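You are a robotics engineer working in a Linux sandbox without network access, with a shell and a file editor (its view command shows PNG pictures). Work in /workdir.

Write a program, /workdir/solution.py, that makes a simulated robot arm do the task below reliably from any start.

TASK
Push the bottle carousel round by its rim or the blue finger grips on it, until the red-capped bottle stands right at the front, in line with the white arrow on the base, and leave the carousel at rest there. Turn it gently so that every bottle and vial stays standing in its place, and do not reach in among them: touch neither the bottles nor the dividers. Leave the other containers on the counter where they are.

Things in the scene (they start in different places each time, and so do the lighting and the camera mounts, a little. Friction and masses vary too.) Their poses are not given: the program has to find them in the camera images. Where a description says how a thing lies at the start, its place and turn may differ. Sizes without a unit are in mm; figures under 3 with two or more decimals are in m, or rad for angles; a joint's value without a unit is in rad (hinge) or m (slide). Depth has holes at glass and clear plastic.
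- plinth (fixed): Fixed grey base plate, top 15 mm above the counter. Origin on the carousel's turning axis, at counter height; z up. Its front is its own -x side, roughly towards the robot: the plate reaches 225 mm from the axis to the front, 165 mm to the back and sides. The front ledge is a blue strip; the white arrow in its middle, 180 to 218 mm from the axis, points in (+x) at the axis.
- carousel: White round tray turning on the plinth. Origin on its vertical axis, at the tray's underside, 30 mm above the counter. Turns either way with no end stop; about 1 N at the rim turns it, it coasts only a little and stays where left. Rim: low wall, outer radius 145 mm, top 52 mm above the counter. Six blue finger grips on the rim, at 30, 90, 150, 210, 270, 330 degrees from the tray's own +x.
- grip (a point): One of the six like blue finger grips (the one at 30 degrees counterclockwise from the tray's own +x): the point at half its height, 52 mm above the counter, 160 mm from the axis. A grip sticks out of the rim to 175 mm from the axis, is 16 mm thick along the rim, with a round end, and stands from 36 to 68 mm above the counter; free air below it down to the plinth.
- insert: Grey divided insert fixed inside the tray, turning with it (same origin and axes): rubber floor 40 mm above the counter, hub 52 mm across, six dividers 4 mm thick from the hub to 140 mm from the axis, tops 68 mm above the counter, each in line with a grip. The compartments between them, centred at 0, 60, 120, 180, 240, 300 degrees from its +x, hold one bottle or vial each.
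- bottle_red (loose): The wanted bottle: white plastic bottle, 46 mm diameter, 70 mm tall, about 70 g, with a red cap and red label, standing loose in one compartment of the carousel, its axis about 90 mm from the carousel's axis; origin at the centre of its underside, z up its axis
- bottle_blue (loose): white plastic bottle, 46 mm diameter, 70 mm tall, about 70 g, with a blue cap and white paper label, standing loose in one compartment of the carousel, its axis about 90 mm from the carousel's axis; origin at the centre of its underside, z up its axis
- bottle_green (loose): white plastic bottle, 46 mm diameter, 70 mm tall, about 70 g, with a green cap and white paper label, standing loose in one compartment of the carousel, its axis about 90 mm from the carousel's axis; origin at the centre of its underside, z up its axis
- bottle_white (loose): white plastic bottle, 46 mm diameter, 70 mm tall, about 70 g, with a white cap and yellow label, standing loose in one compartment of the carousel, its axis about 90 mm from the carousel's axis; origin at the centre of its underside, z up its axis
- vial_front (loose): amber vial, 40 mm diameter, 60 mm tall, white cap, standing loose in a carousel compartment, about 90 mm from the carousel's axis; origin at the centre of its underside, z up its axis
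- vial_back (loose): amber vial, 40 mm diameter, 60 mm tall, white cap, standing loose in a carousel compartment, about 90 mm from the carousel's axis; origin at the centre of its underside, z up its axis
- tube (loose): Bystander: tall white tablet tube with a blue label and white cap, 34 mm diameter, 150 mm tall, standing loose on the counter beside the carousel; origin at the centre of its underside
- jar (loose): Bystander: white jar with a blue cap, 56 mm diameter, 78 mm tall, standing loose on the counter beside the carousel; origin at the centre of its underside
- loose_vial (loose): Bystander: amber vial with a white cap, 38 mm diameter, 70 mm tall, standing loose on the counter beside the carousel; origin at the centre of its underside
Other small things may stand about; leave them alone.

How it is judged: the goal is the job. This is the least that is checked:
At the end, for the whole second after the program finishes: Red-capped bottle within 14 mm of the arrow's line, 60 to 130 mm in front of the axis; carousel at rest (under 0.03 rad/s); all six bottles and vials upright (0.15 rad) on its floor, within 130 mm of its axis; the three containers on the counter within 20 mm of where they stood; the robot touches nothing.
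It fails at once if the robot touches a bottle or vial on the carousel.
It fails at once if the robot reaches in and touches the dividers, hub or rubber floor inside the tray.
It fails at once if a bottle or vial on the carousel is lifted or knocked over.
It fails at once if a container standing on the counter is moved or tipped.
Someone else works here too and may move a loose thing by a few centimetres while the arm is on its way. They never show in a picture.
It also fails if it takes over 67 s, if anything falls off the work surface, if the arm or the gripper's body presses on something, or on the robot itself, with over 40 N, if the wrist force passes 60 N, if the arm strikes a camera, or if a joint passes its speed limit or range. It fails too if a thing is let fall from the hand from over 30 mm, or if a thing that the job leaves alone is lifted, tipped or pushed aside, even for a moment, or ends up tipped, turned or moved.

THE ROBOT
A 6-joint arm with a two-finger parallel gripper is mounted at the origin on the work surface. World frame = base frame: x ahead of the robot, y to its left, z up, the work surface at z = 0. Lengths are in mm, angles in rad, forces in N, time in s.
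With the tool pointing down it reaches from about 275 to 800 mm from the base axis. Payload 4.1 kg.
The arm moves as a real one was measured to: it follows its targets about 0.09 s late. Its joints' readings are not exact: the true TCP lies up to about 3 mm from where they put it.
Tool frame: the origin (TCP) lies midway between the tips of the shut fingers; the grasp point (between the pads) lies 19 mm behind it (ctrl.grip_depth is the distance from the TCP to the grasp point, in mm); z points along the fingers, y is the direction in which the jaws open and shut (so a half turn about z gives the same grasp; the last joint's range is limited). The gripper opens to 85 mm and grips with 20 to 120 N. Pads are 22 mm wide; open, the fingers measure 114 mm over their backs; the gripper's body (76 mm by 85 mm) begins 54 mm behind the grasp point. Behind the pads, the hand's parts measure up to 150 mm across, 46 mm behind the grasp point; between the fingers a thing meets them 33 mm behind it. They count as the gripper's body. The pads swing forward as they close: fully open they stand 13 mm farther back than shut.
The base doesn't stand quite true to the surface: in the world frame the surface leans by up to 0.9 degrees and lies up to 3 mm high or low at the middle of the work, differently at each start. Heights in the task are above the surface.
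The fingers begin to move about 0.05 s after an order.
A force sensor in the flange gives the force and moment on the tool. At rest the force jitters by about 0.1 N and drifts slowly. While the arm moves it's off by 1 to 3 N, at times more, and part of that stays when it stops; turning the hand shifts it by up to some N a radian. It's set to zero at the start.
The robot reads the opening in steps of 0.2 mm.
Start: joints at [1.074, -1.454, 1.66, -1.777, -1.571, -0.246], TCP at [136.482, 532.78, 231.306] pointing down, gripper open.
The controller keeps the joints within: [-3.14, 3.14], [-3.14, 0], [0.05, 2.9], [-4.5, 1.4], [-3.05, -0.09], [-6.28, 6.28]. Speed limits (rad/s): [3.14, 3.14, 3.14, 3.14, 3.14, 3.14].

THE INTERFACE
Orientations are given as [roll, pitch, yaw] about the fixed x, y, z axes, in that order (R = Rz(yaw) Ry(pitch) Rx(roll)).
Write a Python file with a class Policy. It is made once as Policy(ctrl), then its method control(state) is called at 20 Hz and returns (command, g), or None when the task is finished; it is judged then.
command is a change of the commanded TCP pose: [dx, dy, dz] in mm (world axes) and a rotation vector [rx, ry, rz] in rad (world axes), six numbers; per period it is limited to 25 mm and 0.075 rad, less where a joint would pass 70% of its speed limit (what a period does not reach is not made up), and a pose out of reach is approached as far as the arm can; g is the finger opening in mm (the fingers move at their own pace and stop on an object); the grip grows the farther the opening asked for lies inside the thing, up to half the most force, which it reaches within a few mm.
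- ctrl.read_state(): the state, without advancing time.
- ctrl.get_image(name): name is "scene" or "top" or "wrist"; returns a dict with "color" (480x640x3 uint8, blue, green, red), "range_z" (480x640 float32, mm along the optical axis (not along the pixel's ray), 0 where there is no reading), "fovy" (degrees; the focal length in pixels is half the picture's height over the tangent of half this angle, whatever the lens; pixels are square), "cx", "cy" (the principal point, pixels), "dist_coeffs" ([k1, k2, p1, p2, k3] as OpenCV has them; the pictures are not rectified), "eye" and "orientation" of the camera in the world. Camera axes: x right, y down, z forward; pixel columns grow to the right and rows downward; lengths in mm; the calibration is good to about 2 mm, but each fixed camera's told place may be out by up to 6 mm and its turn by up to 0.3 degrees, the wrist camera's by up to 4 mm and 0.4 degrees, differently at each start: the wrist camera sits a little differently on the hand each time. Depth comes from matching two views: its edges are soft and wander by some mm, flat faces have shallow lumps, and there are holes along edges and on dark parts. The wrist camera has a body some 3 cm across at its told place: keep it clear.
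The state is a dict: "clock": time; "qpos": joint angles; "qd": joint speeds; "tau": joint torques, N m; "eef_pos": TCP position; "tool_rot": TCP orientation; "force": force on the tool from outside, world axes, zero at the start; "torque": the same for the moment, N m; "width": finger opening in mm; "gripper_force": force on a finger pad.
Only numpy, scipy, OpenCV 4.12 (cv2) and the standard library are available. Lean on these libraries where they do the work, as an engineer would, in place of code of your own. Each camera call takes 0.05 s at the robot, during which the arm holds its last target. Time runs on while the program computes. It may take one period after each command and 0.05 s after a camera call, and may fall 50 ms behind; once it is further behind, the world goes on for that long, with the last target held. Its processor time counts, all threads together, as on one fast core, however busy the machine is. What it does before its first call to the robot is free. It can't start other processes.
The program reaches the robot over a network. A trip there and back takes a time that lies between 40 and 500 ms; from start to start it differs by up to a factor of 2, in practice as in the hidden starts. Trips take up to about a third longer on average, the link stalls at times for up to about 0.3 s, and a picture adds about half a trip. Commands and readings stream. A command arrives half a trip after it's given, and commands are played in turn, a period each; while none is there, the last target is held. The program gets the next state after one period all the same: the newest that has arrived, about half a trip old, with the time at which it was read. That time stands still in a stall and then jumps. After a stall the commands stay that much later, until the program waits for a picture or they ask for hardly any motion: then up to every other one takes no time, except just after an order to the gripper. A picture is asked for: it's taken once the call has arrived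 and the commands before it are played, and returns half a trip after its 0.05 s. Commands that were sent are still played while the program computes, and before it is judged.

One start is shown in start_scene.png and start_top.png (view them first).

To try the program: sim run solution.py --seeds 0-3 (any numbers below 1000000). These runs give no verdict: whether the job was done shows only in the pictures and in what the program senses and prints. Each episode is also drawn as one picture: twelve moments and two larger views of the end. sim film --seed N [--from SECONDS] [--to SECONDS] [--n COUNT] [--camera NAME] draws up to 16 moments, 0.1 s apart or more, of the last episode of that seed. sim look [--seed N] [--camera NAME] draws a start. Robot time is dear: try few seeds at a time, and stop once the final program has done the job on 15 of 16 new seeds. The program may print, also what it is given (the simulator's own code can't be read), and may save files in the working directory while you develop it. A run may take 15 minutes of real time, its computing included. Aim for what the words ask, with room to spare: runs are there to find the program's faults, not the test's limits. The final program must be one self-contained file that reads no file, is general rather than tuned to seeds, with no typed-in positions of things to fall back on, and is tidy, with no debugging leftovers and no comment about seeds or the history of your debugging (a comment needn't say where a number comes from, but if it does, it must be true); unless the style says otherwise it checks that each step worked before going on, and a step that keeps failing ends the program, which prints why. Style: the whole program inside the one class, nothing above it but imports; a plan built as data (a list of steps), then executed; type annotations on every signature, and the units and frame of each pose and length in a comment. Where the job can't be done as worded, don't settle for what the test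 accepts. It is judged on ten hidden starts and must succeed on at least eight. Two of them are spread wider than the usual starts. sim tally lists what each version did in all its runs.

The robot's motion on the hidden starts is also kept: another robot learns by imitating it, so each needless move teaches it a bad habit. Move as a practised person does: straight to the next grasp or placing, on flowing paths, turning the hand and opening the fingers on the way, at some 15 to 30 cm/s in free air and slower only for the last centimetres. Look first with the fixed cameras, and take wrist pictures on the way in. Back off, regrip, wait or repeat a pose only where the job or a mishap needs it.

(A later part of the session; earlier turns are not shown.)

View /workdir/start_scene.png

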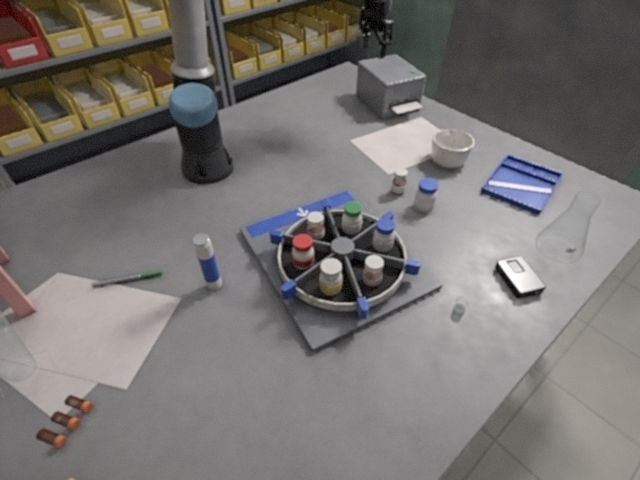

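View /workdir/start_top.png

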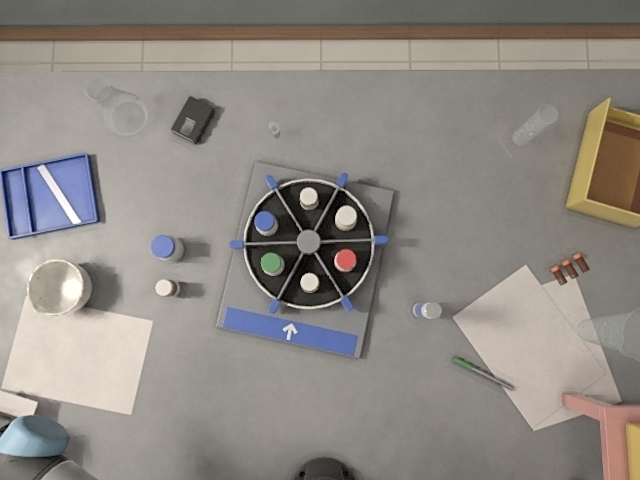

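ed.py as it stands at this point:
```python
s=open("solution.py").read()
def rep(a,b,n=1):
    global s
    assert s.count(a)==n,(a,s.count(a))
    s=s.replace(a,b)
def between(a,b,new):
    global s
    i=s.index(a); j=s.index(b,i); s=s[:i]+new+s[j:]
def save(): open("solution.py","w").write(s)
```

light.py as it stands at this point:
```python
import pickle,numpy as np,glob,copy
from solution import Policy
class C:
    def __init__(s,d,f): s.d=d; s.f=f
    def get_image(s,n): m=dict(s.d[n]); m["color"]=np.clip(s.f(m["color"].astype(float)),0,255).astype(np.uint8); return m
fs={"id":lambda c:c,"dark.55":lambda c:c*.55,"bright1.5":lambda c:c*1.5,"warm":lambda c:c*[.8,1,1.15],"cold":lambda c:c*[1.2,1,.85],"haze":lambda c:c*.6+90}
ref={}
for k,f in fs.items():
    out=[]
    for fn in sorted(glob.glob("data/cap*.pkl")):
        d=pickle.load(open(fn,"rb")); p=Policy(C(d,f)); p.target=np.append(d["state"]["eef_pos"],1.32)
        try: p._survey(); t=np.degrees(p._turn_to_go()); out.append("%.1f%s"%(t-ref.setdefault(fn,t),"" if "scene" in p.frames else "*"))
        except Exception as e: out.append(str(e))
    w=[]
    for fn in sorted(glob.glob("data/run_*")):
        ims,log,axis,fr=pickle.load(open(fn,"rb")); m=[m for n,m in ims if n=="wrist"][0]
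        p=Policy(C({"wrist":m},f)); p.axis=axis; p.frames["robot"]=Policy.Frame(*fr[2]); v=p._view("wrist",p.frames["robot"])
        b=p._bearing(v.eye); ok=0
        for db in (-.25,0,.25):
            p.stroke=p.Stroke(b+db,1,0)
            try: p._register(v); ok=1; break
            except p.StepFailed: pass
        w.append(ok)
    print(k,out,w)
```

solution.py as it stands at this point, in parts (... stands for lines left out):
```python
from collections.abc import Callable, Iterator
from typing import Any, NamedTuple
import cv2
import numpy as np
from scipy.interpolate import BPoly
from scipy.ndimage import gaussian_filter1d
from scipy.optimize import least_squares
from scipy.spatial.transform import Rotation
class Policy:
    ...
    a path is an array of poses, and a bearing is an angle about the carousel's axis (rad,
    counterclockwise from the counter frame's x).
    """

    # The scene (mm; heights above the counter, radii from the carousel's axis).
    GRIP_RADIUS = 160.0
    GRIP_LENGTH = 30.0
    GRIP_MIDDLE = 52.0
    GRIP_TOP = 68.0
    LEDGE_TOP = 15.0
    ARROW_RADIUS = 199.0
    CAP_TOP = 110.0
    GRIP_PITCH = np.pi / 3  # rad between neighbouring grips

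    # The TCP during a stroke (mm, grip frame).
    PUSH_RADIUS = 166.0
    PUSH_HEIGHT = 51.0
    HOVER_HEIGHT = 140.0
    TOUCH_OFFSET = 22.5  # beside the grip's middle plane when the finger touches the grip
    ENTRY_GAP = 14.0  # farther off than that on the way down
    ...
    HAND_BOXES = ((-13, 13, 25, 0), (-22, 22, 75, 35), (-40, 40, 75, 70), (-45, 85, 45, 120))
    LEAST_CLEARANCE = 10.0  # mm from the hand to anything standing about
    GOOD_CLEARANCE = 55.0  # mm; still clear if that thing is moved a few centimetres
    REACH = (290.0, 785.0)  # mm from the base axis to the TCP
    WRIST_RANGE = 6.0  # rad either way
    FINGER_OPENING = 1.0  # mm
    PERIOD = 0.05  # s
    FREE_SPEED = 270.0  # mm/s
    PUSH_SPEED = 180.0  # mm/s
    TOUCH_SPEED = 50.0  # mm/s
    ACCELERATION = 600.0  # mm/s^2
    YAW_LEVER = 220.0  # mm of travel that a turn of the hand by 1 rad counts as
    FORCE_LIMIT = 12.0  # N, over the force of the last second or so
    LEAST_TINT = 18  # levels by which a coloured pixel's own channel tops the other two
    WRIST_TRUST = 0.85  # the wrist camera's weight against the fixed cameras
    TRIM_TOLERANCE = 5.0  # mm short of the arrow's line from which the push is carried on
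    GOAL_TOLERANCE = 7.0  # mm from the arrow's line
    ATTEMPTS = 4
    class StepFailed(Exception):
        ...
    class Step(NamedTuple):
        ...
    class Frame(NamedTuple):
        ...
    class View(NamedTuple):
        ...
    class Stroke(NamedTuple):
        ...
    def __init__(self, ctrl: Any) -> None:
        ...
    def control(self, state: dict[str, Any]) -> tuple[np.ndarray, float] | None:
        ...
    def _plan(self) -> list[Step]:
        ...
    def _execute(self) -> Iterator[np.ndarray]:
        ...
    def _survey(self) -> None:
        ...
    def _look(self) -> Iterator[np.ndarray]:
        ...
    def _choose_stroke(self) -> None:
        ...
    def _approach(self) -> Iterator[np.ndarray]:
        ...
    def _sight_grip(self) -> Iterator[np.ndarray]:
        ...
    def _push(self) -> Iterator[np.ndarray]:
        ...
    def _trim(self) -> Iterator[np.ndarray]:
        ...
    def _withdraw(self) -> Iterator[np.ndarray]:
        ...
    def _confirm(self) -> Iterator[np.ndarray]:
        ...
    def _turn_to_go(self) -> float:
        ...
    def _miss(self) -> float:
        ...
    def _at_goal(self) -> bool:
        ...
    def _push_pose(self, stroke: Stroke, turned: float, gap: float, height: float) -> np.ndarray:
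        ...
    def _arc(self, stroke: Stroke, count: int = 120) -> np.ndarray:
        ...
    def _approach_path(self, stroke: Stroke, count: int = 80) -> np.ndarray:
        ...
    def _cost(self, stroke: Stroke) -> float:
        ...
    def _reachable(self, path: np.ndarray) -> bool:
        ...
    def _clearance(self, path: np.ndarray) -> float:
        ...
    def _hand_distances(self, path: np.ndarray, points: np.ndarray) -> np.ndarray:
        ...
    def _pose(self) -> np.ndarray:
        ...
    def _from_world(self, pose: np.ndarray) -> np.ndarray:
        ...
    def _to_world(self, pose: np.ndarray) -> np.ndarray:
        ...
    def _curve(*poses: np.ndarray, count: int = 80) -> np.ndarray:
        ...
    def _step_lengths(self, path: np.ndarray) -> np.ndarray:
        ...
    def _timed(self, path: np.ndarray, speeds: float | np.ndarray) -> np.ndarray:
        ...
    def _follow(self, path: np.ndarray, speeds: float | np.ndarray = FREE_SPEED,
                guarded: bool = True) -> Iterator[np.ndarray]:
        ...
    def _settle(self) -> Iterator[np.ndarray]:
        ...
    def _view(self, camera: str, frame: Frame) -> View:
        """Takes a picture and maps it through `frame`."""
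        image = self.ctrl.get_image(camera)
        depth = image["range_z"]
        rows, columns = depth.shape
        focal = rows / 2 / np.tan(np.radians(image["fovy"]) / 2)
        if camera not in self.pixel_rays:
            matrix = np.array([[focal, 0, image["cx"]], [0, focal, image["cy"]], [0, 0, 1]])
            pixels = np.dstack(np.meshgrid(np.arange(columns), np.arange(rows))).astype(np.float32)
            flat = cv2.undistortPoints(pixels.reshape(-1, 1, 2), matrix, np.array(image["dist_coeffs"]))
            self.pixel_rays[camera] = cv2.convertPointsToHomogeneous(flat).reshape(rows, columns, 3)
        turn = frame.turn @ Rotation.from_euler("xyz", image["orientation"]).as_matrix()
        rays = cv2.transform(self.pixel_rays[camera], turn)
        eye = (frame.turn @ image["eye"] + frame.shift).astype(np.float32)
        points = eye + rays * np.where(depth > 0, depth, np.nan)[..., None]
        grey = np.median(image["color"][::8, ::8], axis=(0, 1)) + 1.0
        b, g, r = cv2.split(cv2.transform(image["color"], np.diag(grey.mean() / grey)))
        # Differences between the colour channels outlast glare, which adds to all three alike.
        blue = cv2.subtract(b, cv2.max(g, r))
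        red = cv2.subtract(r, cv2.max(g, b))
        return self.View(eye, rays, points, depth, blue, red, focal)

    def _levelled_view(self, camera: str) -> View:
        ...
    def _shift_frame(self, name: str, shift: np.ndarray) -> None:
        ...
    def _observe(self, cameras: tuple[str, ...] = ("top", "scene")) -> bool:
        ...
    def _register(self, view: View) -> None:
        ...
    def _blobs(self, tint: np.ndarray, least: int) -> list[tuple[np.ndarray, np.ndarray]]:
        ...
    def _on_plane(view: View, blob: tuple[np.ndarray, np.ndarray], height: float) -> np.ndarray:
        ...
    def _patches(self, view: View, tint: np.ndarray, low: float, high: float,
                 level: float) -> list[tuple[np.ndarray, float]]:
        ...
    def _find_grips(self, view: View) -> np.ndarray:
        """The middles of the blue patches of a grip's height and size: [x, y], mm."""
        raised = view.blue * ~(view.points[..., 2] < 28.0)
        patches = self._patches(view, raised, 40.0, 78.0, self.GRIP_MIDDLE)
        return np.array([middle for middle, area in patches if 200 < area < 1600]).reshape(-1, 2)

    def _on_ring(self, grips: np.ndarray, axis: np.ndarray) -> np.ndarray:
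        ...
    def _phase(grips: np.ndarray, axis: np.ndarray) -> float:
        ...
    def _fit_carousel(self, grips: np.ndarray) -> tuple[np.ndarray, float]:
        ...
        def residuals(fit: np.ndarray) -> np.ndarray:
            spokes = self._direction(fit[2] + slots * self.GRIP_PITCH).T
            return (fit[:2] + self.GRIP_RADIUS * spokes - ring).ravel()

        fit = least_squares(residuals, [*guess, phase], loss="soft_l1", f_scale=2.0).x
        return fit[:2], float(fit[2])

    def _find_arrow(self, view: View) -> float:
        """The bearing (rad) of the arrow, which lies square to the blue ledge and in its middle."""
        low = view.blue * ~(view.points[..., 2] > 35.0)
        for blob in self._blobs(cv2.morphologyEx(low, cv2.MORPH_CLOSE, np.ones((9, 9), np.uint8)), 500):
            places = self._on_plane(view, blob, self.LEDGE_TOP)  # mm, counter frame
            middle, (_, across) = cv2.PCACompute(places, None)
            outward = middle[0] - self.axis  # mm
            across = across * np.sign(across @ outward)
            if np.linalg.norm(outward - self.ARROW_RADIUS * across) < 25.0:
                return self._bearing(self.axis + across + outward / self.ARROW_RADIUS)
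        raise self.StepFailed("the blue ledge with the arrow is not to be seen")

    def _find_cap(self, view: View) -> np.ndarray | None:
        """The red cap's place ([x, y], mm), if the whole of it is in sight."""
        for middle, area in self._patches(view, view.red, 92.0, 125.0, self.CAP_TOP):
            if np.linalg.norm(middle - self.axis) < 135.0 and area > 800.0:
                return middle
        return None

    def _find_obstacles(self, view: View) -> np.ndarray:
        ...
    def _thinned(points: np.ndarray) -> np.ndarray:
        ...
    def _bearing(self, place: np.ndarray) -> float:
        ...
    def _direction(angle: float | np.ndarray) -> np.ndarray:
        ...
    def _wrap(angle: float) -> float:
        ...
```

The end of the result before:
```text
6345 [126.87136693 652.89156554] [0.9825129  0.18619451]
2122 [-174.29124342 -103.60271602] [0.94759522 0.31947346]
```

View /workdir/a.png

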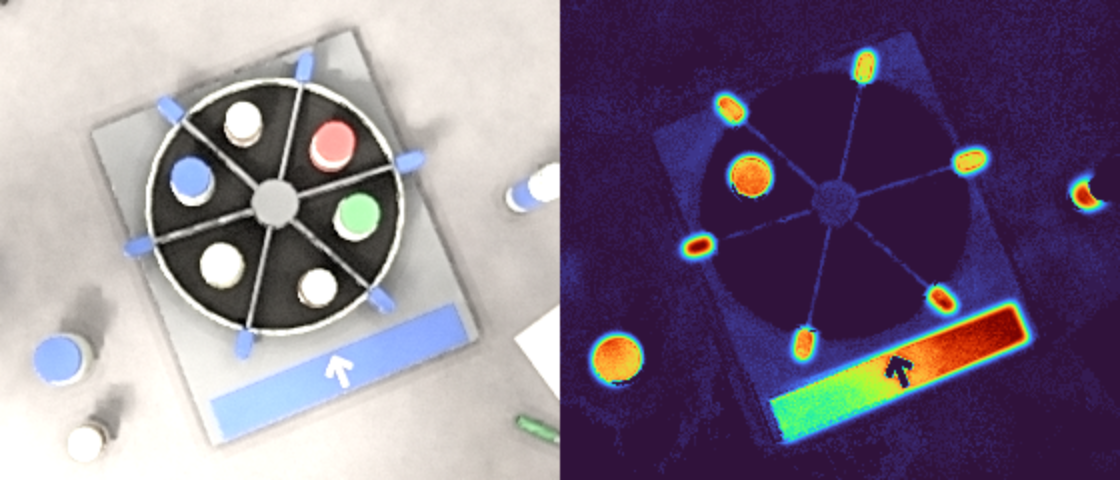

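```bash
cd /workdir; python3 - <<'E'
from ed import *
between("    def _find_arrow","    def _find_cap",'''    def _find_arrow(self, view: View) -> float:
        """The bearing (rad) of the arrow, which points at the axis square to the blue ledge."""
        # The tint is capped so that a dimmer end of the ledge is not cut off.
        low = np.minimum(view.blue, 3 * self.LEAST_TINT) * ~(view.points[..., 2] > 35.0)
        for blob in self._blobs(cv2.morphologyEx(low, cv2.MORPH_CLOSE, np.ones((5, 5), np.uint8)), 1000):
            places = self._on_plane(view, blob, self.LEDGE_TOP)  # mm, counter frame
            across_y, across_x = cv2.fitLine(places, cv2.DIST_L2, 0, 0.01, 0.01)[:2, 0] * [1, -1]
            outward = places.mean(axis=0) - self.axis  # mm, counter axes
            across = np.array([across_x, across_y])
            across *= np.sign(across @ outward)
            if np.linalg.norm(outward - self.ARROW_RADIUS * across) < 50.0:
                return self._bearing(self.axis + across)
        raise self.StepFailed("the blue ledge with the arrow is not to be seen")

''')
rep('''            across_y, across_x = cv2.fitLine(places, cv2.DIST_L2, 0, 0.01, 0.01)[:2, 0] * [1, -1]
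            outward = places.mean(axis=0) - self.axis  # mm, counter axes
            across = np.array([across_x, across_y])
''','''            middle, (_, across) = cv2.PCACompute(places, None)
            outward = middle[0] - self.axis  # mm, counter axes
''')
save()
E
python3 light.py
cat > v10.py <<'E'
exec(open("light.py").read().split("ref={}")[0])
import cv2
ds=[pickle.load(open(f,"rb"))["top"] for f in sorted(glob.glob("data/cap*.pkl"))]+[pickle.load(open(f,"rb"))[0][0][1] for f in ("data/run_536_117.pkl","data/run_528_-155.pkl")]
for m in ds:
    p=Policy(C({"top":m},fs["id"])); v=p._levelled_view("top"); p.axis,_=p._fit_carousel(p._find_grips(v)); f=p._find_arrow(v)
    b=np.nonzero(np.ones((480,640))); q=p._on_plane(v,b,15); k=(np.abs((q-p.axis)@p._direction(f)-200)<16)&(np.abs((q-p.axis)@p._direction(f+np.pi/2))<30)
    r=m["color"][...,2].ravel()[k].astype(float); w=r>(np.median(r)+r.max())/2
    print("%.2f"%np.degrees(p._wrap(p._bearing(q[k][w].mean(0))-f)),end=" ")
E
python3 v10.py
```

```text
id ['0.0', '0.0', '0.0', '0.0', '0.0', '0.0', '0.0', '0.0'] [1, 1, 1, 1, 1, 1, 1, 1, 1, 1, 1]
dark.55 ['the blue ledge with the arrow is not to be seen', '0.0', '0.3', '0.0', '0.0', 'the blue ledge with the arrow is not to be seen', '-0.2', '-0.0'] [1, 1, 1, 1, 1, 1, 1, 1, 1, 1, 1]
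bright1.5 ['0.2', '0.7*', '0.2', '0.0', '0.3', '0.3', '0.4', '-0.0'] [1, 1, 1, 1, 1, 1, 1, 1, 1, 1, 1]
warm ['0.0', '0.2', '0.1', '-0.0', '0.0', '-0.0', '0.1', '-0.0'] [1, 1, 1, 1, 1, 1, 1, 1, 1, 1, 1]
cold ['-0.0', '-0.0', '0.0', '0.0', '0.2', '0.1', '0.1', '-0.0'] [1, 1, 1, 1, 1, 1, 1, 1, 1, 1, 1]
haze ['-0.0', '0.0', '0.2', '0.1', '0.1', '0.0', '-0.2', '-0.1'] [1, 1, 1, 1, 1, 1, 1, 1, 1, 1, 1]
-0.19 -0.32 0.18 0.08 0.35 0.37 -0.37 0.10 0.11 -0.41
```

```bash
cd /workdir; sed -i 's/np.ones((5, 5), np.uint8)), 1000)/np.ones((9, 9), np.uint8)), 1000)/' solution.py; python3 light.py; python3 v10.py; echo; sim run solution.py --seeds 100-107
```

```text
id ['0.0', '0.0', '0.0', '0.0', '0.0', '0.0', '0.0', '0.0'] [1, 1, 1, 1, 1, 1, 1, 1, 1, 1, 1]
dark.55 ['-0.3', '-0.0', '0.3', '0.0', '0.0', '-0.1', '-0.4', '0.0'] [1, 1, 1, 1, 1, 1, 1, 1, 1, 1, 1]
bright1.5 ['0.1', '1.4*', '0.2', '0.1', '0.3', '0.5', '0.4', '-0.3'] [1, 1, 1, 1, 1, 1, 1, 1, 1, 1, 1]
warm ['0.0', '0.2', '0.1', '-0.0', '0.0', '-0.0', '0.1', '-0.0'] [1, 1, 1, 1, 1, 1, 1, 1, 1, 1, 1]
cold ['-0.0', '-0.0', '0.1', '0.1', '0.2', '0.1', '0.2', '-0.0'] [1, 1, 1, 1, 1, 1, 1, 1, 1, 1, 1]
haze ['-0.1', '-0.0', '0.0', '0.1', '0.1', '0.0', '-0.2', '-0.1'] [1, 1, 1, 1, 1, 1, 1, 1, 1, 1, 1]
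-0.34 -0.37 0.51 0.03 0.35 0.34 -0.65 0.12 -0.21 -0.35 
seed 100: ran (10.69 s)
  peaks (forces smoothed over 0.04 s; joint_speed as a share of its limit): {'wrist_N': 1.71, 'joint_speed': 0.24}
  printed:
    Done: the red cap is 0.7 mm from the arrow's line.
seed 101: ran (9.92 s, 0.07 s of it while the program computed)
  peaks (forces smoothed over 0.04 s; joint_speed as a share of its limit): {'wrist_N': 1.87, 'joint_speed': 0.39}
  printed:
    Done: the red cap is 1.0 mm from the arrow's line.
seed 102: ran (9.52 s, 0.05 s of it while the program computed)
  peaks (forces smoothed over 0.04 s; joint_speed as a share of its limit): {'wrist_N': 2.21, 'joint_speed': 0.37}
  printed:
    Done: the red cap is 1.7 mm from the arrow's line.
seed 103: ran (9.47 s)
  peaks (forces smoothed over 0.04 s; joint_speed as a share of its limit): {'wrist_N': 1.85, 'joint_speed': 0.3}
  printed:
    Done: the red cap is 0.7 mm from the arrow's line.
seed 104: ran (9.61 s)
  peaks (forces smoothed over 0.04 s; joint_speed as a share of its limit): {'wrist_N': 2.16, 'joint_speed': 0.36}
  printed:
    Done: the red cap is 1.9 mm from the arrow's line.
seed 105: ran (8.3 s)
  peaks (forces smoothed over 0.04 s; joint_speed as a share of its limit): {'wrist_N': 1.89, 'joint_speed': 0.36}
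  printed:
    Done: the red cap is 2.0 mm from the arrow's line.
seed 106: ran (11.71 s)
  peaks (forces smoothed over 0.04 s; joint_speed as a share of its limit): {'wrist_N': 1.83, 'joint_speed': 0.46}
  printed:
    Step failed - sight the grip: the wrist camera does not find the grip
    Done: the red cap is 0.4 mm from the arrow's line.
seed 107: ran (8.96 s, 0.05 s of it while the program computed)
  peaks (forces smoothed over 0.04 s; joint_speed as a share of its limit): {'wrist_N': 1.74, 'joint_speed': 0.35}
  printed:
    Done: the red cap is 2.6 mm from the arrow's line.
seed 100 drawn, picture: /workdir/pics/film_31_100.png
seed 101 drawn, picture: /workdir/pics/film_31_101.png
seed 102 drawn, picture: /workdir/pics/film_31_102.png
seed 103 drawn, picture: /workdir/pics/film_31_103.png
seed 104 drawn, picture: /workdir/pics/film_31_104.png
seed 105 drawn, picture: /workdir/pics/film_31_105.png
seed 106 drawn, picture: /workdir/pics/film_31_106.png
seed 107 drawn, picture: /workdir/pics/film_31_107.png
8 run
```

```bash
cd /workdir; ls data/run_* > before; cat solution.py dbg_tail.py > dbg.py; sim run dbg.py --seeds 106; f=$(ls -t data/run_*|head -1); cat > v11.py <<'E'
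import pickle,numpy as np,sys,cv2
from solution import Policy
class C:
    def get_image(s,n): return s.m
ims,log,axis,fr=pickle.load(open(sys.argv[1],"rb")); c=C(); p=Policy(c); p.axis=axis
c.m=[m for n,m in ims if n=="wrist"][0]; v=p._view("wrist",Policy.Frame(*fr[2])); h=v.points[...,2]
for r,k in p._blobs(v.blue*(np.abs(h-68)<25),100):
    top=np.percentile(h[r,k],70); f=h[r,k]>top-4; q=p._on_plane(v,(r[f],k[f]),top); print(len(r),top,k.mean(),r.mean(),np.ptp(np.linalg.norm(q-axis,axis=1)),np.linalg.norm(q.mean(0)-axis))
cv2.imwrite("a.png",np.hstack([c.m["color"],cv2.applyColorMap(cv2.multiply(v.blue,3),cv2.COLORMAP_TURBO),cv2.applyColorMap(np.nan_to_num(np.clip(h*2,0,255)).astype(np.uint8),cv2.COLORMAP_TURBO)]))
E
python3 v11.py $f
```

View /workdir/a.png

```text
seed 106: ran (12.06 s)
  peaks (forces smoothed over 0.04 s; joint_speed as a share of its limit): {'wrist_N': 1.83, 'joint_speed': 0.46}
  printed:
      t 0.00 stroke [ 134.1 -106.7 -180. ] cap [ 623.9 -159.8] clr 58
      t 3.22 obs True scene cap [ 623.8 -159.7] togo -106.7 miss -88.6 phase-end -12.1 clr 58
    Step failed - sight the grip: the wrist camera does not find the grip
      t 3.22 obs True top cap [ 624.  -159.9] togo -106.8 miss -88.8 phase-end -13.2 clr 58
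      t 3.22 stroke [  74.2 -106.8 -180. ] cap [ 624.  -159.9] clr 58
      t 5.20 obs True scene cap [ 624.6 -160.4] togo -107.0 miss -89.3 phase-end -12.3 clr 58
      reg [ 2.3 -2.3 -2.2] scene-top [-0.3 -0.8  3.8]
      t 9.11 obs True top cap [503.9 -67.4] togo 0.1 miss 0.1 phase-end -0.5 clr 58
      t 10.18 obs True top cap [503.9 -67.2] togo 0.2 miss 0.4 phase-end -0.8 clr 58
    Done: the red cap is 0.4 mm from the arrow's line.
    scene says miss -0.2
    top says miss 0.5
    saved [599 -70]
seed 106 drawn, picture: /workdir/pics/film_32_106.png
1 run
3496 67.488174 544.5775171624714 60.85612128146453 30.65623080489192 154.1027852338343
482 68.4874 218.31327800829877 227.80705394190872 10.220892229567795 146.67245083757314
```

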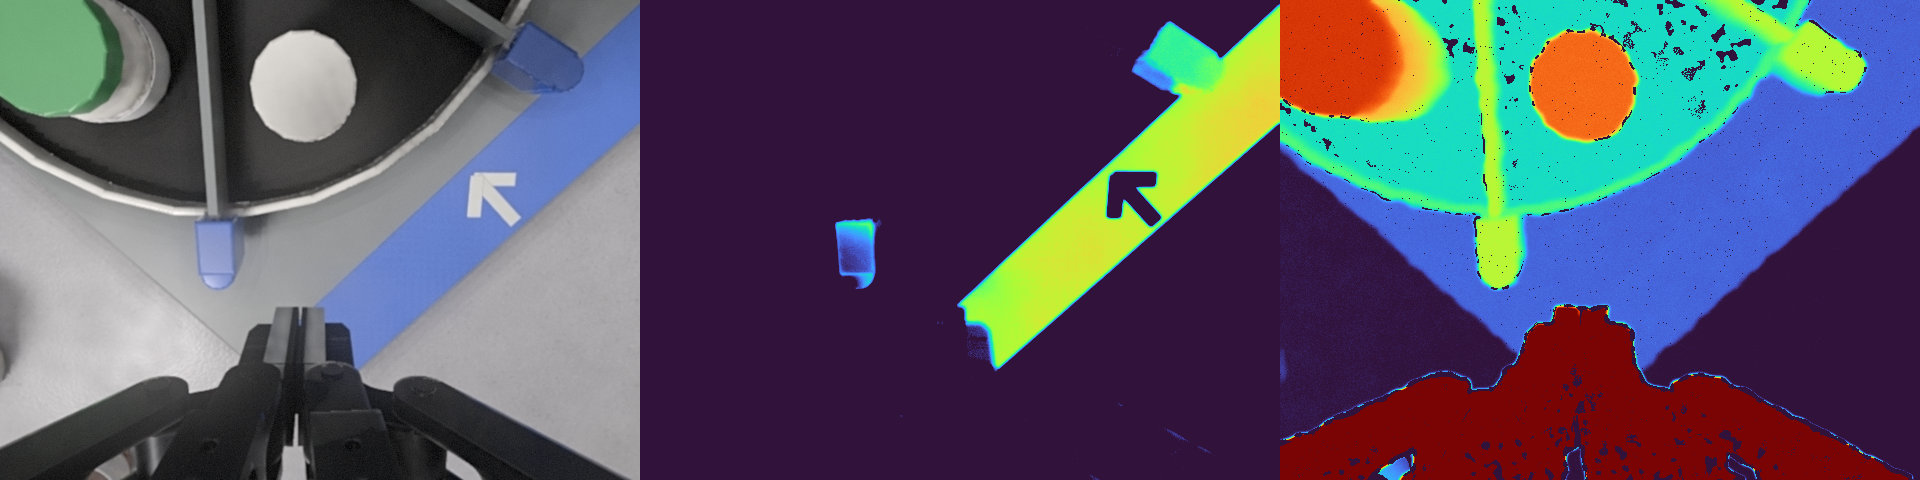

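```bash
cd /workdir; python3 - <<'E'
from ed import *
between("        grey = np.median(","        # Differences between",'''        sample = image["color"][::8, ::8].reshape(-1, 3) + 1.0
        cast = np.median(sample / sample.mean(axis=1, keepdims=True), axis=0)  # most pixels are grey
        b, g, r = cv2.split(cv2.transform(image["color"], np.diag(1.0 / cast)))
''')
save()
E
python3 v11.py $(ls -t data/run_*|head -1); python3 light.py; python3 off.py | grep -v strip | cut -c1-150 | head -32
```

```text
4005 67.36676 540.7425717852684 62.25343320848939 30.870623079037358 154.1326545524585
2432 68.42261 216.14391447368422 251.51850328947367 29.93147341101917 156.95298126616177
id ['0.0', '0.0', '0.0', '0.0', '0.0', '0.0', '0.0', '0.0'] [1, 1, 1, 1, 1, 1, 1, 1, 1, 1, 1, 1]
dark.55 ['-0.2', '-0.1', '0.1', '-0.0', '0.0', '-0.1', '-0.1', '0.0'] [1, 1, 1, 1, 1, 1, 1, 1, 1, 1, 1, 1]
bright1.5 ['0.0', '1.3*', '0.1', '0.1', '0.3', '0.4', '0.2', '-0.3'] [1, 1, 1, 1, 1, 1, 1, 1, 1, 1, 1, 1]
warm ['0.1', '0.1', '0.0', '0.1', '-0.0', '-0.2', '0.0', '0.0'] [1, 1, 1, 1, 1, 1, 1, 1, 1, 1, 1, 1]
cold ['0.0', '0.1', '-0.1', '-0.0', '0.0', '0.0', '0.1', '0.0'] [1, 1, 1, 1, 1, 1, 1, 1, 1, 1, 1, 1]
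haze ['-0.2', '-0.0', '-0.0', '0.1', '-0.1', '-0.1', '-0.1', '-0.0'] [1, 1, 1, 1, 1, 1, 1, 1, 1, 1, 1, 1]
data/cap0.pkl axis [562.5 -23.9] front -176.1 turn -39.2 phase 18.2 r 89.4 cap in comp 24.8 [ 138.2  -39.2 -180. ] t 0.09 0.00 75 minr 270 clr 74
   top [0.1 0.  5.4] [-0.8 -0.1] axis [ 0. -0.] ph -0.0 [159.6 159.5 159.4 159.4 294.3 159.3 160.1] [1324] [425, 473, 474, 476, 1856, 412, 468, 503] m
   scene [-2.5 -2.3 13.7] [-0.9 -0.1] axis [-11.2   6.4] ph 0.4 [313.7 167.1 160.6 160.9 160.  304.4 159.6] [1180] [1429, 349, 774, 768, 870, 1284, 58
   observe 0.018
data/cap1.pkl axis [529.3 -10.6] front -159.4 turn -112.2 phase -13.5 r 87.5 cap in comp 26.4 [ 106.5 -112.2    0. ] t 0.08 0.00 66 minr 273 clr 62
   top [-0.   0.   1.8] [ 0.8 -0.2] axis [ 0. -0.] ph -0.0 [161.4 160.5 160.1 281.5 160.4 160.8 160.6] [1397] [503, 524, 518, 570, 512, 521, 466, 1979
   scene [-11.5  14.2  -8.5] [ 0.7 -0.1] axis [-9.8  6.5] ph 0.2 [310.  162.5 159.7 159.1 159.2 159.  289.6] [1316] [1444, 540, 973, 799, 837, 757, 13
   observe 0.013
data/cap2.pkl axis [ 577.9 -125.1] front 157.0 turn 45.1 phase 18.2 r 94.8 cap in comp 33.7 [ 138.2   45.1 -180. ] t 0.07 0.00 55 minr 277 clr 129
   top [ 0. -0. -5.] [ 0.1 -0.5] axis [0. 0.] ph 0.0 [159.2 159.4 159.2 159.3 158.9 159.2 300.8] [1335] [503, 436, 1891, 559, 548, 514, 563, 600] minr
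   scene [ 5.6  3.4 -9.5] [ 0.3 -0.7] axis [-10.5   7.9] ph -0.4 [164.3 164.  159.7 308.4 160.9 160.7 160.7] [1127] [1702, 590, 648, 608, 1500, 671, 7
   observe 0.013
data/cap3.pkl axis [573.9  79.1] front 161.4 turn -92.6 phase -9.1 r 98.4 cap in comp 23.1 [110.9 -92.6   0. ] t 0.07 0.00 67 minr 269 clr 67
   top [0.  0.  2.5] [-0.3 -0.6] axis [0. 0.] ph 0.0 [160.8 160.5 159.9 159.8 159.6 162.1 293.3] [1315] [454, 518, 1972, 483, 501, 493, 499, 246] minr
   scene [ 5.1 -0.5  2.3] [-0.2 -0.9] axis [-9.2  6.7] ph 0.1 [316.9 165.1 160.3 159.9 159.6 160.2] [1104] [1492, 417, 656, 796, 1609, 708, 711] minr 
   observe 0.012
data/cap4.pkl axis [598.3 162.2] front 170.0 turn 78.9 phase -0.9 r 89.1 cap in comp 32.0 [ 179.1   78.9 -180. ] t 0.07 0.00 56 minr 290 clr 78
   top [-0.   0.1  5.9] [ 0.  -0.8] axis [ 0. -0.] ph 0.0 [160.  160.4 159.8 159.7 159.6 161.2] [1350] [519, 499, 544, 2029, 514, 519, 552] minr 290
   scene [-1.1  7.8 -0.7] [ 0.2 -0.6] axis [-8.9 11.3] ph 0.5 [334.1 168.2 161.1 161.8 160.4 316.7 161.2 161.3] [1055] [1586, 368, 799, 603, 808, 1573
   observe 0.012
data/cap5.pkl axis [588.  115.4] front 160.7 turn 68.2 phase -4.4 r 90.8 cap in comp 36.9 [ 175.6   68.2 -180. ] t 0.07 0.00 62 minr 265 clr 67
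   top [ 0.1  0.  -9.9] [0.6 0.2] axis [0. 0.] ph 0.0 [158.  158.3 158.9 158.7 157.9 158.6] [1338] [499, 499, 566, 1962, 564, 532, 531] minr 265
   scene [ -2.1   1.8 -13.1] [0.7 0.1] axis [-10.6   9.2] ph 0.6 [314.6 166.5 163.  160.9 296.9 160.3 161.7 159. ] [1019] [1587, 404, 645, 637, 1312, 
   observe 0.013
data/cap6.pkl axis [522.6 -90.9] front 174.9 turn 67.7 phase 16.6 r 102.7 cap in comp 30.6 [ 136.6   67.7 -180. ] t 0.07 0.00 61 minr 271 clr 86
   top [ 0.1  0.  -6.3] [0.6 0.1] axis [-0.  0.] ph -0.0 [159.9 160.6 159.7 159.7 159.8 160.5] [1329] [458, 535, 529, 1929, 507, 487, 115, 545] minr 2
   scene [ -7.8   2.3 -10.5] [ 0.5 -0.1] axis [-12.7   8.5] ph 1.2 [312.9 168.8 156.4 162.6 158.8 161.  299.5 160. ] [1067] [1418, 572, 314, 537, 866,
   observe 0.012
data/cap7.pkl axis [570.5 -14.2] front 167.5 turn 40.5 phase -27.7 r 91.5 cap in comp 34.7 [ 152.3   40.5 -180. ] t 0.08 0.00 60 minr 272 clr 142
   top [0.1 0.1 8.2] [-0.6 -0.6] axis [ 0. -0.] ph 0.0 [160.  160.3 159.6 159.7 160.2 159.9] [1317] [463, 467, 1901, 521, 515, 499, 502] minr 272
   scene [-5.1  1.1 -1. ] [-0.2 -0.7] axis [-12.5   8.9] ph -0.4 [310.3 163.8 161.4 160.2 306.8 160.5 159.8] [999] [1558, 597, 809, 855, 1457, 893, 62
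   observe 0.014
```

```bash
cd /workdir; python3 - <<'E'
from ed import *
rep("    GRIP_MIDDLE = 52.0\n","    GRIP_LEVEL = 60.0  # the middle of what shows of a grip from above\n")
rep("self.GRIP_MIDDLE","self.GRIP_LEVEL")
rep("    CAP_TOP = 110.0\n","    CAP_LEVEL = 104.0  # the middle of the red cap\n")
rep("self.CAP_TOP","self.CAP_LEVEL")
save()
E
python3 off.py | grep "  scene" | cut -c1-130; python3 light.py; python3 v10.py; echo; cat solution.py dbg_tail.py > dbg.py; sim run solution.py --seeds 200-207
```

```text
   scene [ 2.8 -6.1 13.7] [-0.9 -0.1] axis [ 0.1 -1.3] ph 0.5 [308.9 164.2 158.8 158.9 159.1 301.8 158.6] [1180] [1429, 349, 774, 
   scene [-6.6 10.3 -8.5] [ 0.7 -0.1] axis [ 1.4 -2.1] ph 0.2 [305.5 160.1 158.  156.9 157.9 157.5 286.6] [1316] [1444, 540, 973, 
   scene [10.5 -0.3 -9.5] [ 0.3 -0.7] axis [-0.3  0. ] ph -0.3 [161.8 161.4 157.9 304.4 159.  159.5 159.5] [1127] [1702, 590, 648,
   scene [10.3 -4.4  2.3] [-0.2 -0.9] axis [ 1.9 -2. ] ph 0.0 [312.6 162.3 158.2 158.2 299.6 158.4 159.1] [1104] [1492, 417, 656, 
   scene [ 3.7  2.6 -0.7] [ 0.2 -0.6] axis [1.6 0.5] ph 0.5 [329.7 165.6 158.8 159.7 158.7 313.1 159.7 159.9] [1055] [1586, 368, 7
   scene [  2.9  -2.9 -13.1] [0.7 0.1] axis [ 0.2 -0.8] ph 0.5 [310.8 164.2 160.5 159.2 293.1 158.2 160.3 157.4] [1019] [1587, 404
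   scene [ -2.8  -1.7 -10.5] [ 0.5 -0.1] axis [-2.5  0.4] ph 1.1 [308.8 165.8 153.5 160.6 157.  159.9 295.8 159.1] [1067] [1418, 5
   scene [ 0.1 -3.5 -1. ] [-0.2 -0.7] axis [-1.4 -0.2] ph -0.2 [305.7 161.1 159.5 158.2 303.5 159.3 158.6] [999] [1558, 597, 809, 
id ['0.0', '0.0', '0.0', '0.0', '0.0', '0.0', '0.0', '0.0'] [1, 1, 1, 1, 1, 1, 1, 1, 1, 1, 1, 1]
dark.55 ['-0.2', '-0.1', '0.1', '-0.0', '0.0', '-0.1', '-0.1', '0.1'] [1, 1, 1, 1, 1, 1, 1, 1, 1, 1, 1, 1]
bright1.5 ['0.0', '1.3*', '0.1', '0.1', '0.3', '0.4', '0.2', '-0.3'] [1, 1, 1, 1, 1, 1, 1, 1, 1, 1, 1, 1]
warm ['0.1', '0.1', '0.0', '0.1', '-0.0', '-0.2', '0.0', '0.0'] [1, 1, 1, 1, 1, 1, 1, 1, 1, 1, 1, 1]
cold ['0.1', '0.1', '-0.1', '-0.0', '0.0', '0.0', '0.1', '0.0'] [1, 1, 1, 1, 1, 1, 1, 1, 1, 1, 1, 1]
haze ['-0.2', '-0.0', '-0.1', '0.1', '-0.1', '-0.1', '-0.1', '0.0'] [1, 1, 1, 1, 1, 1, 1, 1, 1, 1, 1, 1]
-0.25 -0.22 0.58 -0.15 -0.01 -0.04 -0.56 0.08 -0.36 0.07 
seed 200: ran (8.43 s, 0.05 s of it while the program computed)
  peaks (forces smoothed over 0.04 s; joint_speed as a share of its limit): {'wrist_N': 2.13, 'joint_speed': 0.37}
  printed:
    Done: the red cap is 0.1 mm from the arrow's line.
seed 201: ran (10.26 s, 0.06 s of it while the program computed)
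  peaks (forces smoothed over 0.04 s; joint_speed as a share of its limit): {'wrist_N': 1.98, 'joint_speed': 0.37}
  printed:
    Done: the red cap is 1.2 mm from the arrow's line.
seed 202: ran (8.06 s, 0.07 s of it while the program computed)
  peaks (forces smoothed over 0.04 s; joint_speed as a share of its limit): {'wrist_N': 1.9, 'joint_speed': 0.33}
  printed:
    Done: the red cap is 2.0 mm from the arrow's line.
seed 203: ran (9.67 s, 0.06 s of it while the program computed)
  peaks (forces smoothed over 0.04 s; joint_speed as a share of its limit): {'wrist_N': 1.98, 'joint_speed': 0.33}
  printed:
    Done: the red cap is 1.6 mm from the arrow's line.
seed 204: ran (9.77 s)
  peaks (forces smoothed over 0.04 s; joint_speed as a share of its limit): {'wrist_N': 2.0, 'joint_speed': 0.37}
  printed:
    Done: the red cap is 1.0 mm from the arrow's line.
seed 205: ran (9.72 s)
  peaks (forces smoothed over 0.04 s; joint_speed as a share of its limit): {'wrist_N': 1.67, 'joint_speed': 0.29}
  printed:
    Done: the red cap is 3.6 mm from the arrow's line.
seed 206: ran (8.71 s)
  peaks (forces smoothed over 0.04 s; joint_speed as a share of its limit): {'wrist_N': 2.17, 'joint_speed': 0.37}
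  printed:
    Done: the red cap is 1.7 mm from the arrow's line.
seed 207: ran (8.65 s)
  peaks (forces smoothed over 0.04 s; joint_speed as a share of its limit): {'wrist_N': 2.05, 'joint_speed': 0.38}
  printed:
    Done: the red cap is 1.7 mm from the arrow's line.
seed 200 drawn, picture: /workdir/pics/film_40_200.png
seed 201 drawn, picture: /workdir/pics/film_40_201.png
seed 202 drawn, picture: /workdir/pics/film_40_202.png
seed 203 drawn, picture: /workdir/pics/film_40_203.png
seed 204 drawn, picture: /workdir/pics/film_40_204.png
seed 205 drawn, picture: /workdir/pics/film_40_205.png
seed 206 drawn, picture: /workdir/pics/film_40_206.png
seed 207 drawn, picture: /workdir/pics/film_40_207.png
8 run
```

```bash
cd /workdir; sim run solution.py --seeds 208-215 | grep -v drawn; python3 - <<'E'
import cv2,glob,numpy as np
t=[]
for s in range(200,216):
    im=cv2.imread(glob.glob(f"pics/film_*_{s}.png")[0]); c=im[675+50:675+370,600+120:600+520].copy()
    sc=cv2.resize(im[450+60:450+190,900+70:900+233],(400,320))
    cv2.putText(c,str(s),(5,20),0,.7,(0,255,255),2); t.append(np.hstack([c,sc]))
for k in (0,1): cv2.imwrite("ab"[k]+".png",np.vstack([np.hstack(t[i:i+2]) for i in range(8*k,8*k+8,2)]))
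E
sim tally
```

View /workdir/a.png

View /workdir/b.png

```text
seed 208: ran (8.11 s)
  peaks (forces smoothed over 0.04 s; joint_speed as a share of its limit): {'wrist_N': 2.22, 'joint_speed': 0.32}
  printed:
    Done: the red cap is 0.7 mm from the arrow's line.
seed 209: ran (10.4 s, 0.05 s of it while the program computed)
  peaks (forces smoothed over 0.04 s; joint_speed as a share of its limit): {'wrist_N': 2.11, 'joint_speed': 0.33}
  printed:
    Done: the red cap is 2.0 mm from the arrow's line.
seed 210: ran (8.97 s)
  peaks (forces smoothed over 0.04 s; joint_speed as a share of its limit): {'wrist_N': 1.78, 'joint_speed': 0.26}
  printed:
    Done: the red cap is 0.5 mm from the arrow's line.
seed 211: ran (9.15 s)
  peaks (forces smoothed over 0.04 s; joint_speed as a share of its limit): {'wrist_N': 2.09, 'joint_speed': 0.28}
  printed:
    Done: the red cap is 0.5 mm from the arrow's line.
seed 212: ran (10.23 s)
  peaks (forces smoothed over 0.04 s; joint_speed as a share of its limit): {'wrist_N': 1.71, 'joint_speed': 0.29}
  printed:
    Done: the red cap is 1.5 mm from the arrow's line.
seed 213: ran (10.17 s)
  peaks (forces smoothed over 0.04 s; joint_speed as a share of its limit): {'wrist_N': 1.79, 'joint_speed': 0.36}
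  printed:
    Done: the red cap is 0.2 mm from the arrow's line.
seed 214: ran (9.52 s)
  peaks (forces smoothed over 0.04 s; joint_speed as a share of its limit): {'wrist_N': 1.74, 'joint_speed': 0.25}
  printed:
    Done: the red cap is 2.8 mm from the arrow's line.
seed 215: ran (10.0 s)
  peaks (forces smoothed over 0.04 s; joint_speed as a share of its limit): {'wrist_N': 2.12, 'joint_speed': 0.35}
  printed:
    Done: the red cap is 1.4 mm from the arrow's line.
8 run
version 1, cap.py: 8 runs, on seeds 0-7; peak wrist force 0 N, highest fall 0 mm, largest shift of a thing to be left alone 0 mm
version 2, dbg.py: 2 runs, on seeds 0-1; peak wrist force 2 N, highest fall 0 mm, largest shift of a thing to be left alone 0 mm
version 3, dbg.py: 8 runs, on seeds 2-9; peak wrist force 3 N, highest fall 0 mm, largest shift of a thing to be left alone 0 mm
version 4, fault.py: 2 runs, on seeds 0-1; peak wrist force 2 N, highest fall 0 mm, largest shift of a thing to be left alone 0 mm
version 5, long.py: 2 runs, on seeds 1-2; peak wrist force 2 N, highest fall 0 mm, largest shift of a thing to be left alone 0 mm
version 6, hide.py: 1 runs, on seeds 9; peak wrist force 2 N, highest fall 0 mm, largest shift of a thing to be left alone 0 mm
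version 7, solution.py: 8 runs, on seeds 100-107; peak wrist force 2 N, highest fall 0 mm, largest shift of a thing to be left alone 0 mm
version 8, dbg.py: 1 runs, on seeds 106; peak wrist force 2 N, highest fall 0 mm, largest shift of a thing to be left alone 0 mm
version 9, solution.py as it stands: 16 runs, on seeds 200-215; peak wrist force 2 N, highest fall 0 mm, largest shift of a thing to be left alone 0 mm
```

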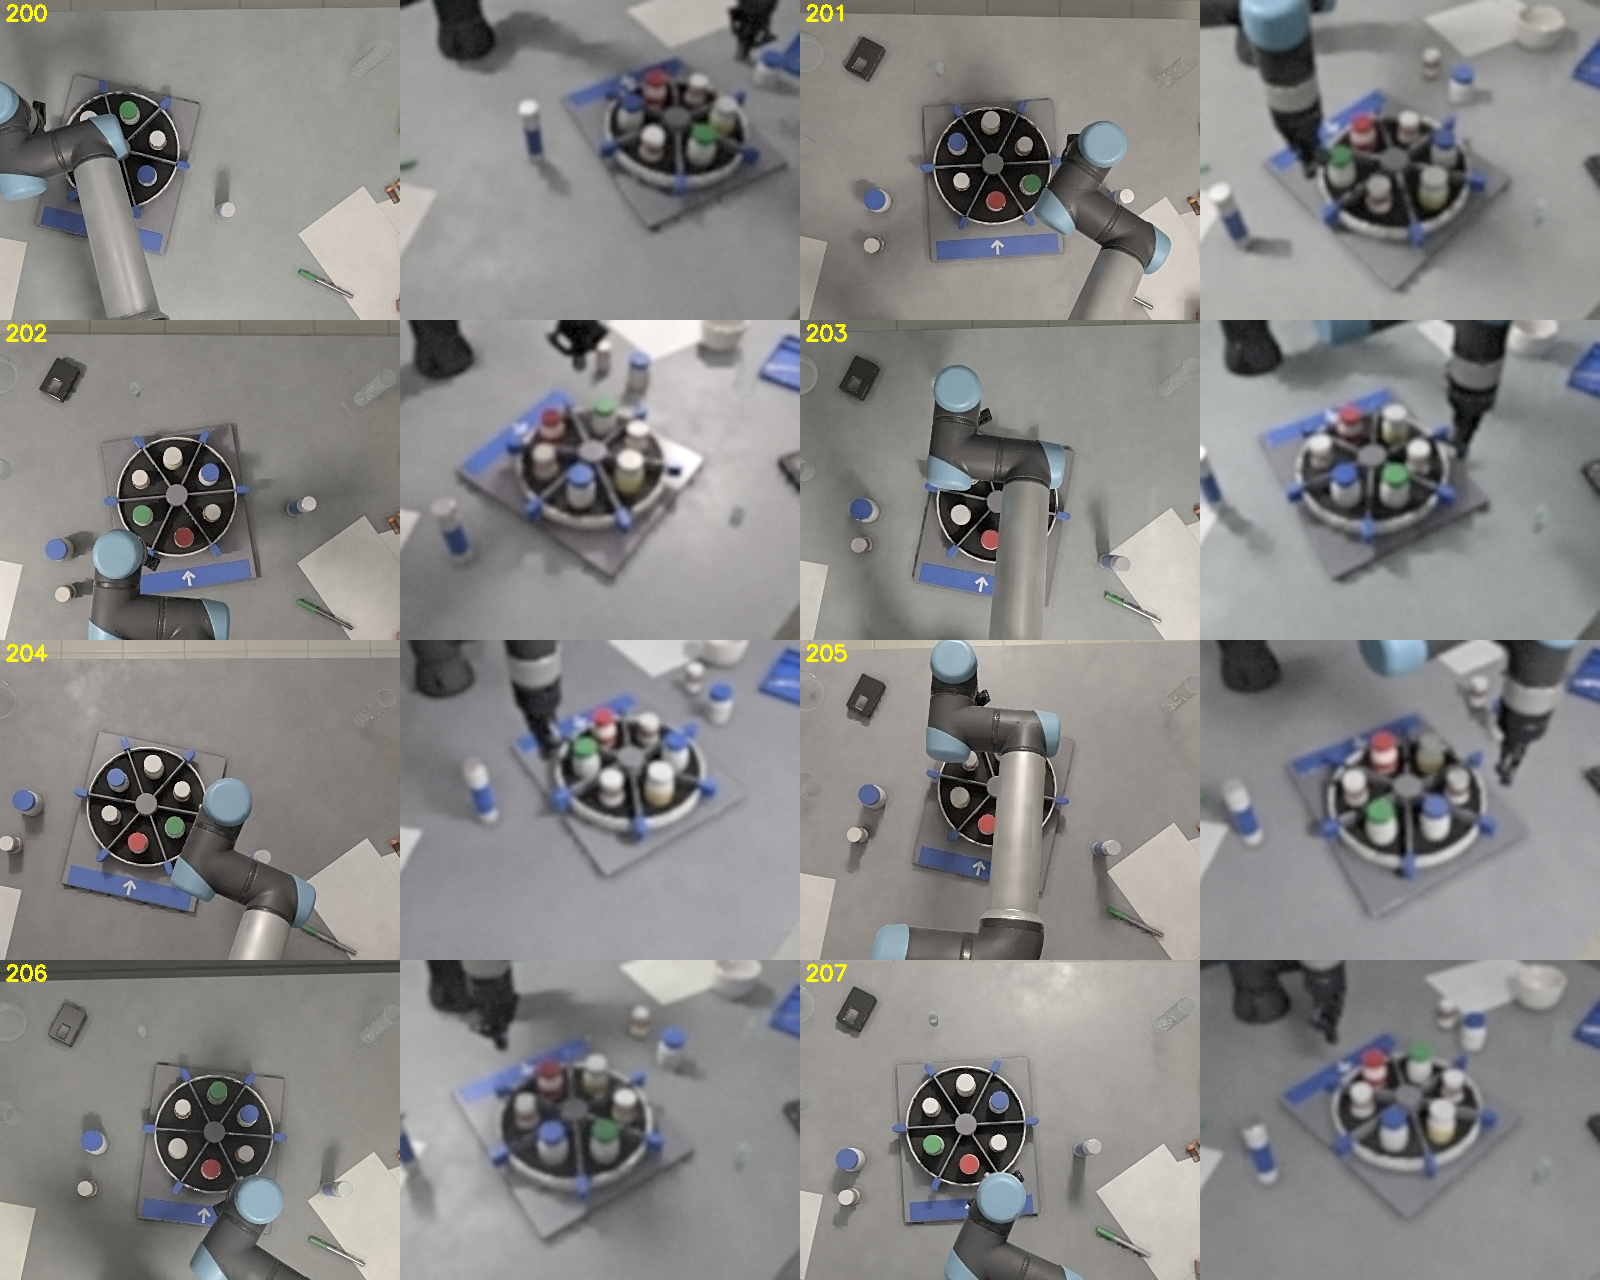

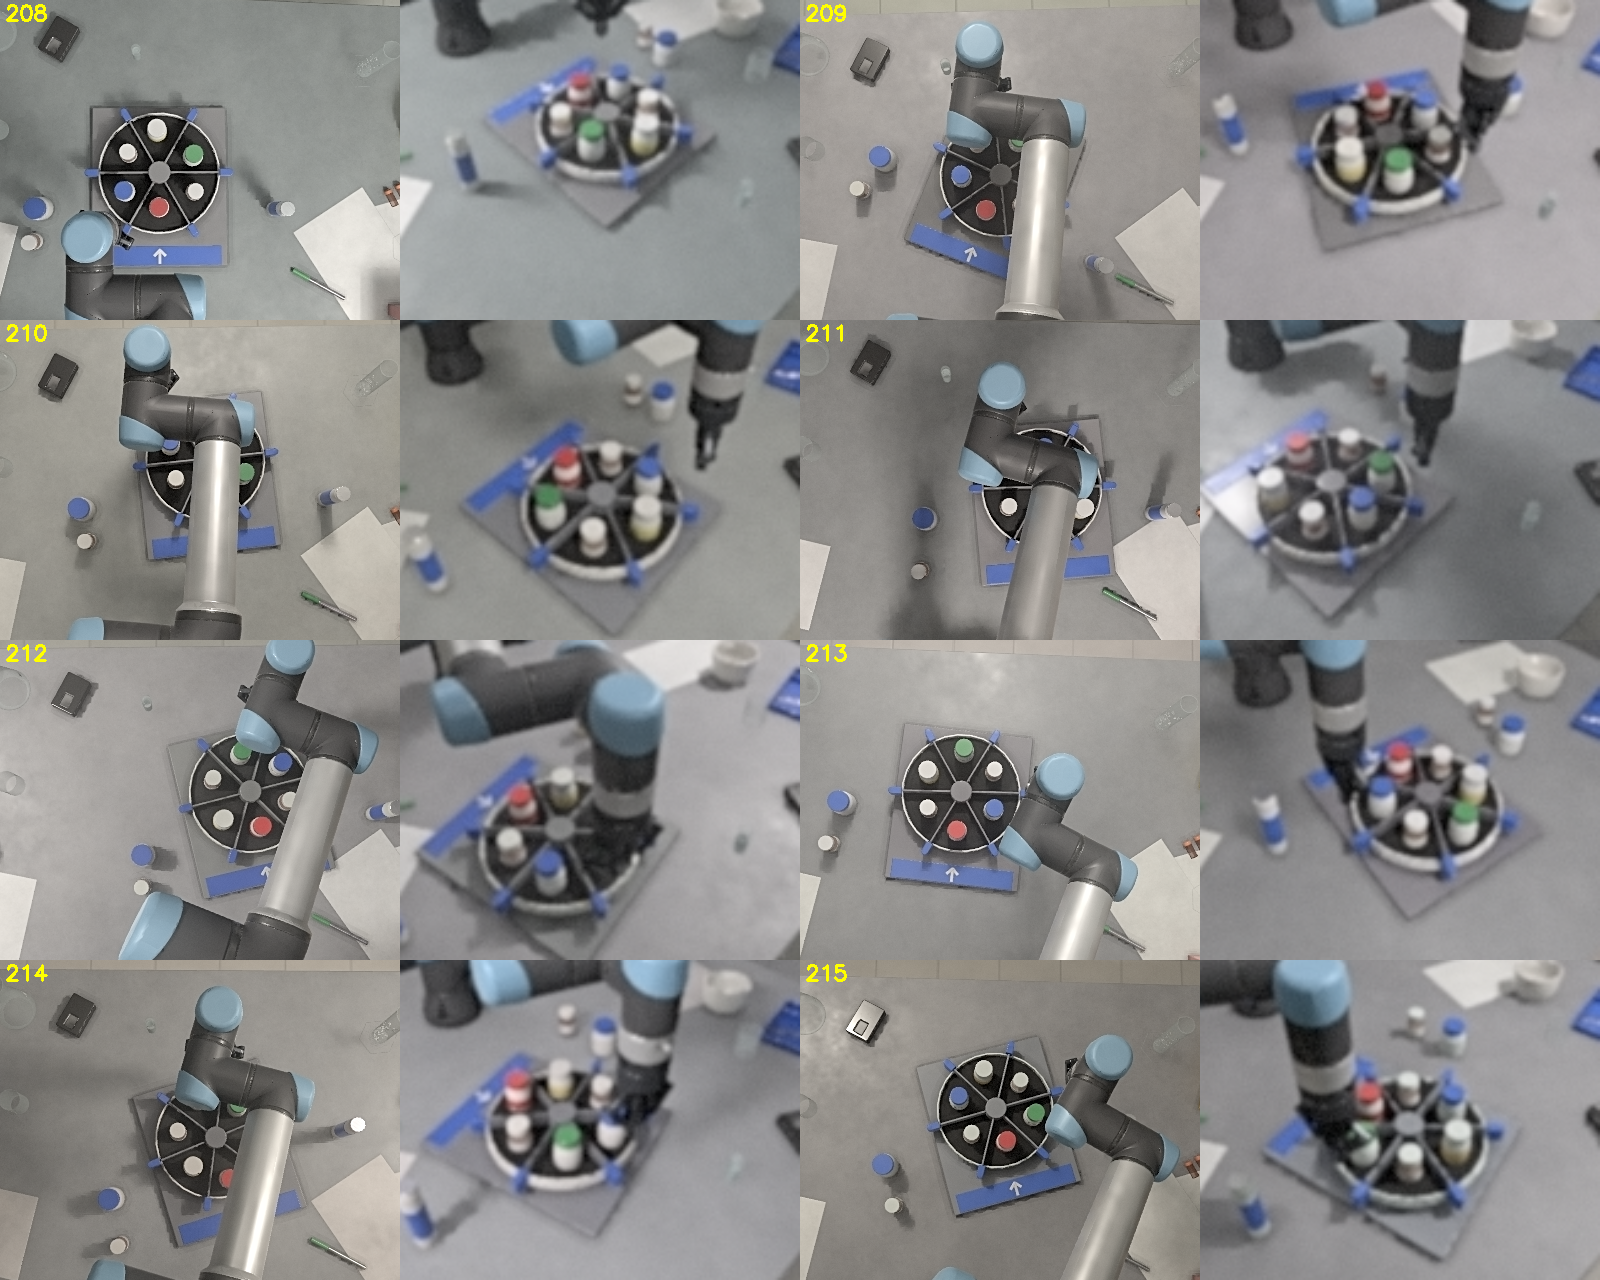

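```bash
cd /workdir; python3 - <<'E'
import ast
t=ast.parse(open("solution.py").read())
print({type(n).__name__ for n in t.body})
print("unannotated:",[f.name for f in ast.walk(t) if isinstance(f,ast.FunctionDef) and (f.returns is None or any(a.annotation is None and a.arg!="self" for a in f.args.args))])
E
grep -niE "seed|debug|open\(" solution.py; mkdir -p dev; for f in *.py a.png b.png before data; do [ $f != solution.py ] && mv $f dev/; done; rm -rf __pycache__; ls; sim tally | tail -1
```

```text
{'Import', 'ClassDef', 'ImportFrom'}
unannotated: []
dev
pics
solution.py
start_scene.png
start_top.png
version 9, solution.py as it stands: 16 runs, on seeds 200-215; peak wrist force 2 N, highest fall 0 mm, largest shift of a thing to be left alone 0 mm
```

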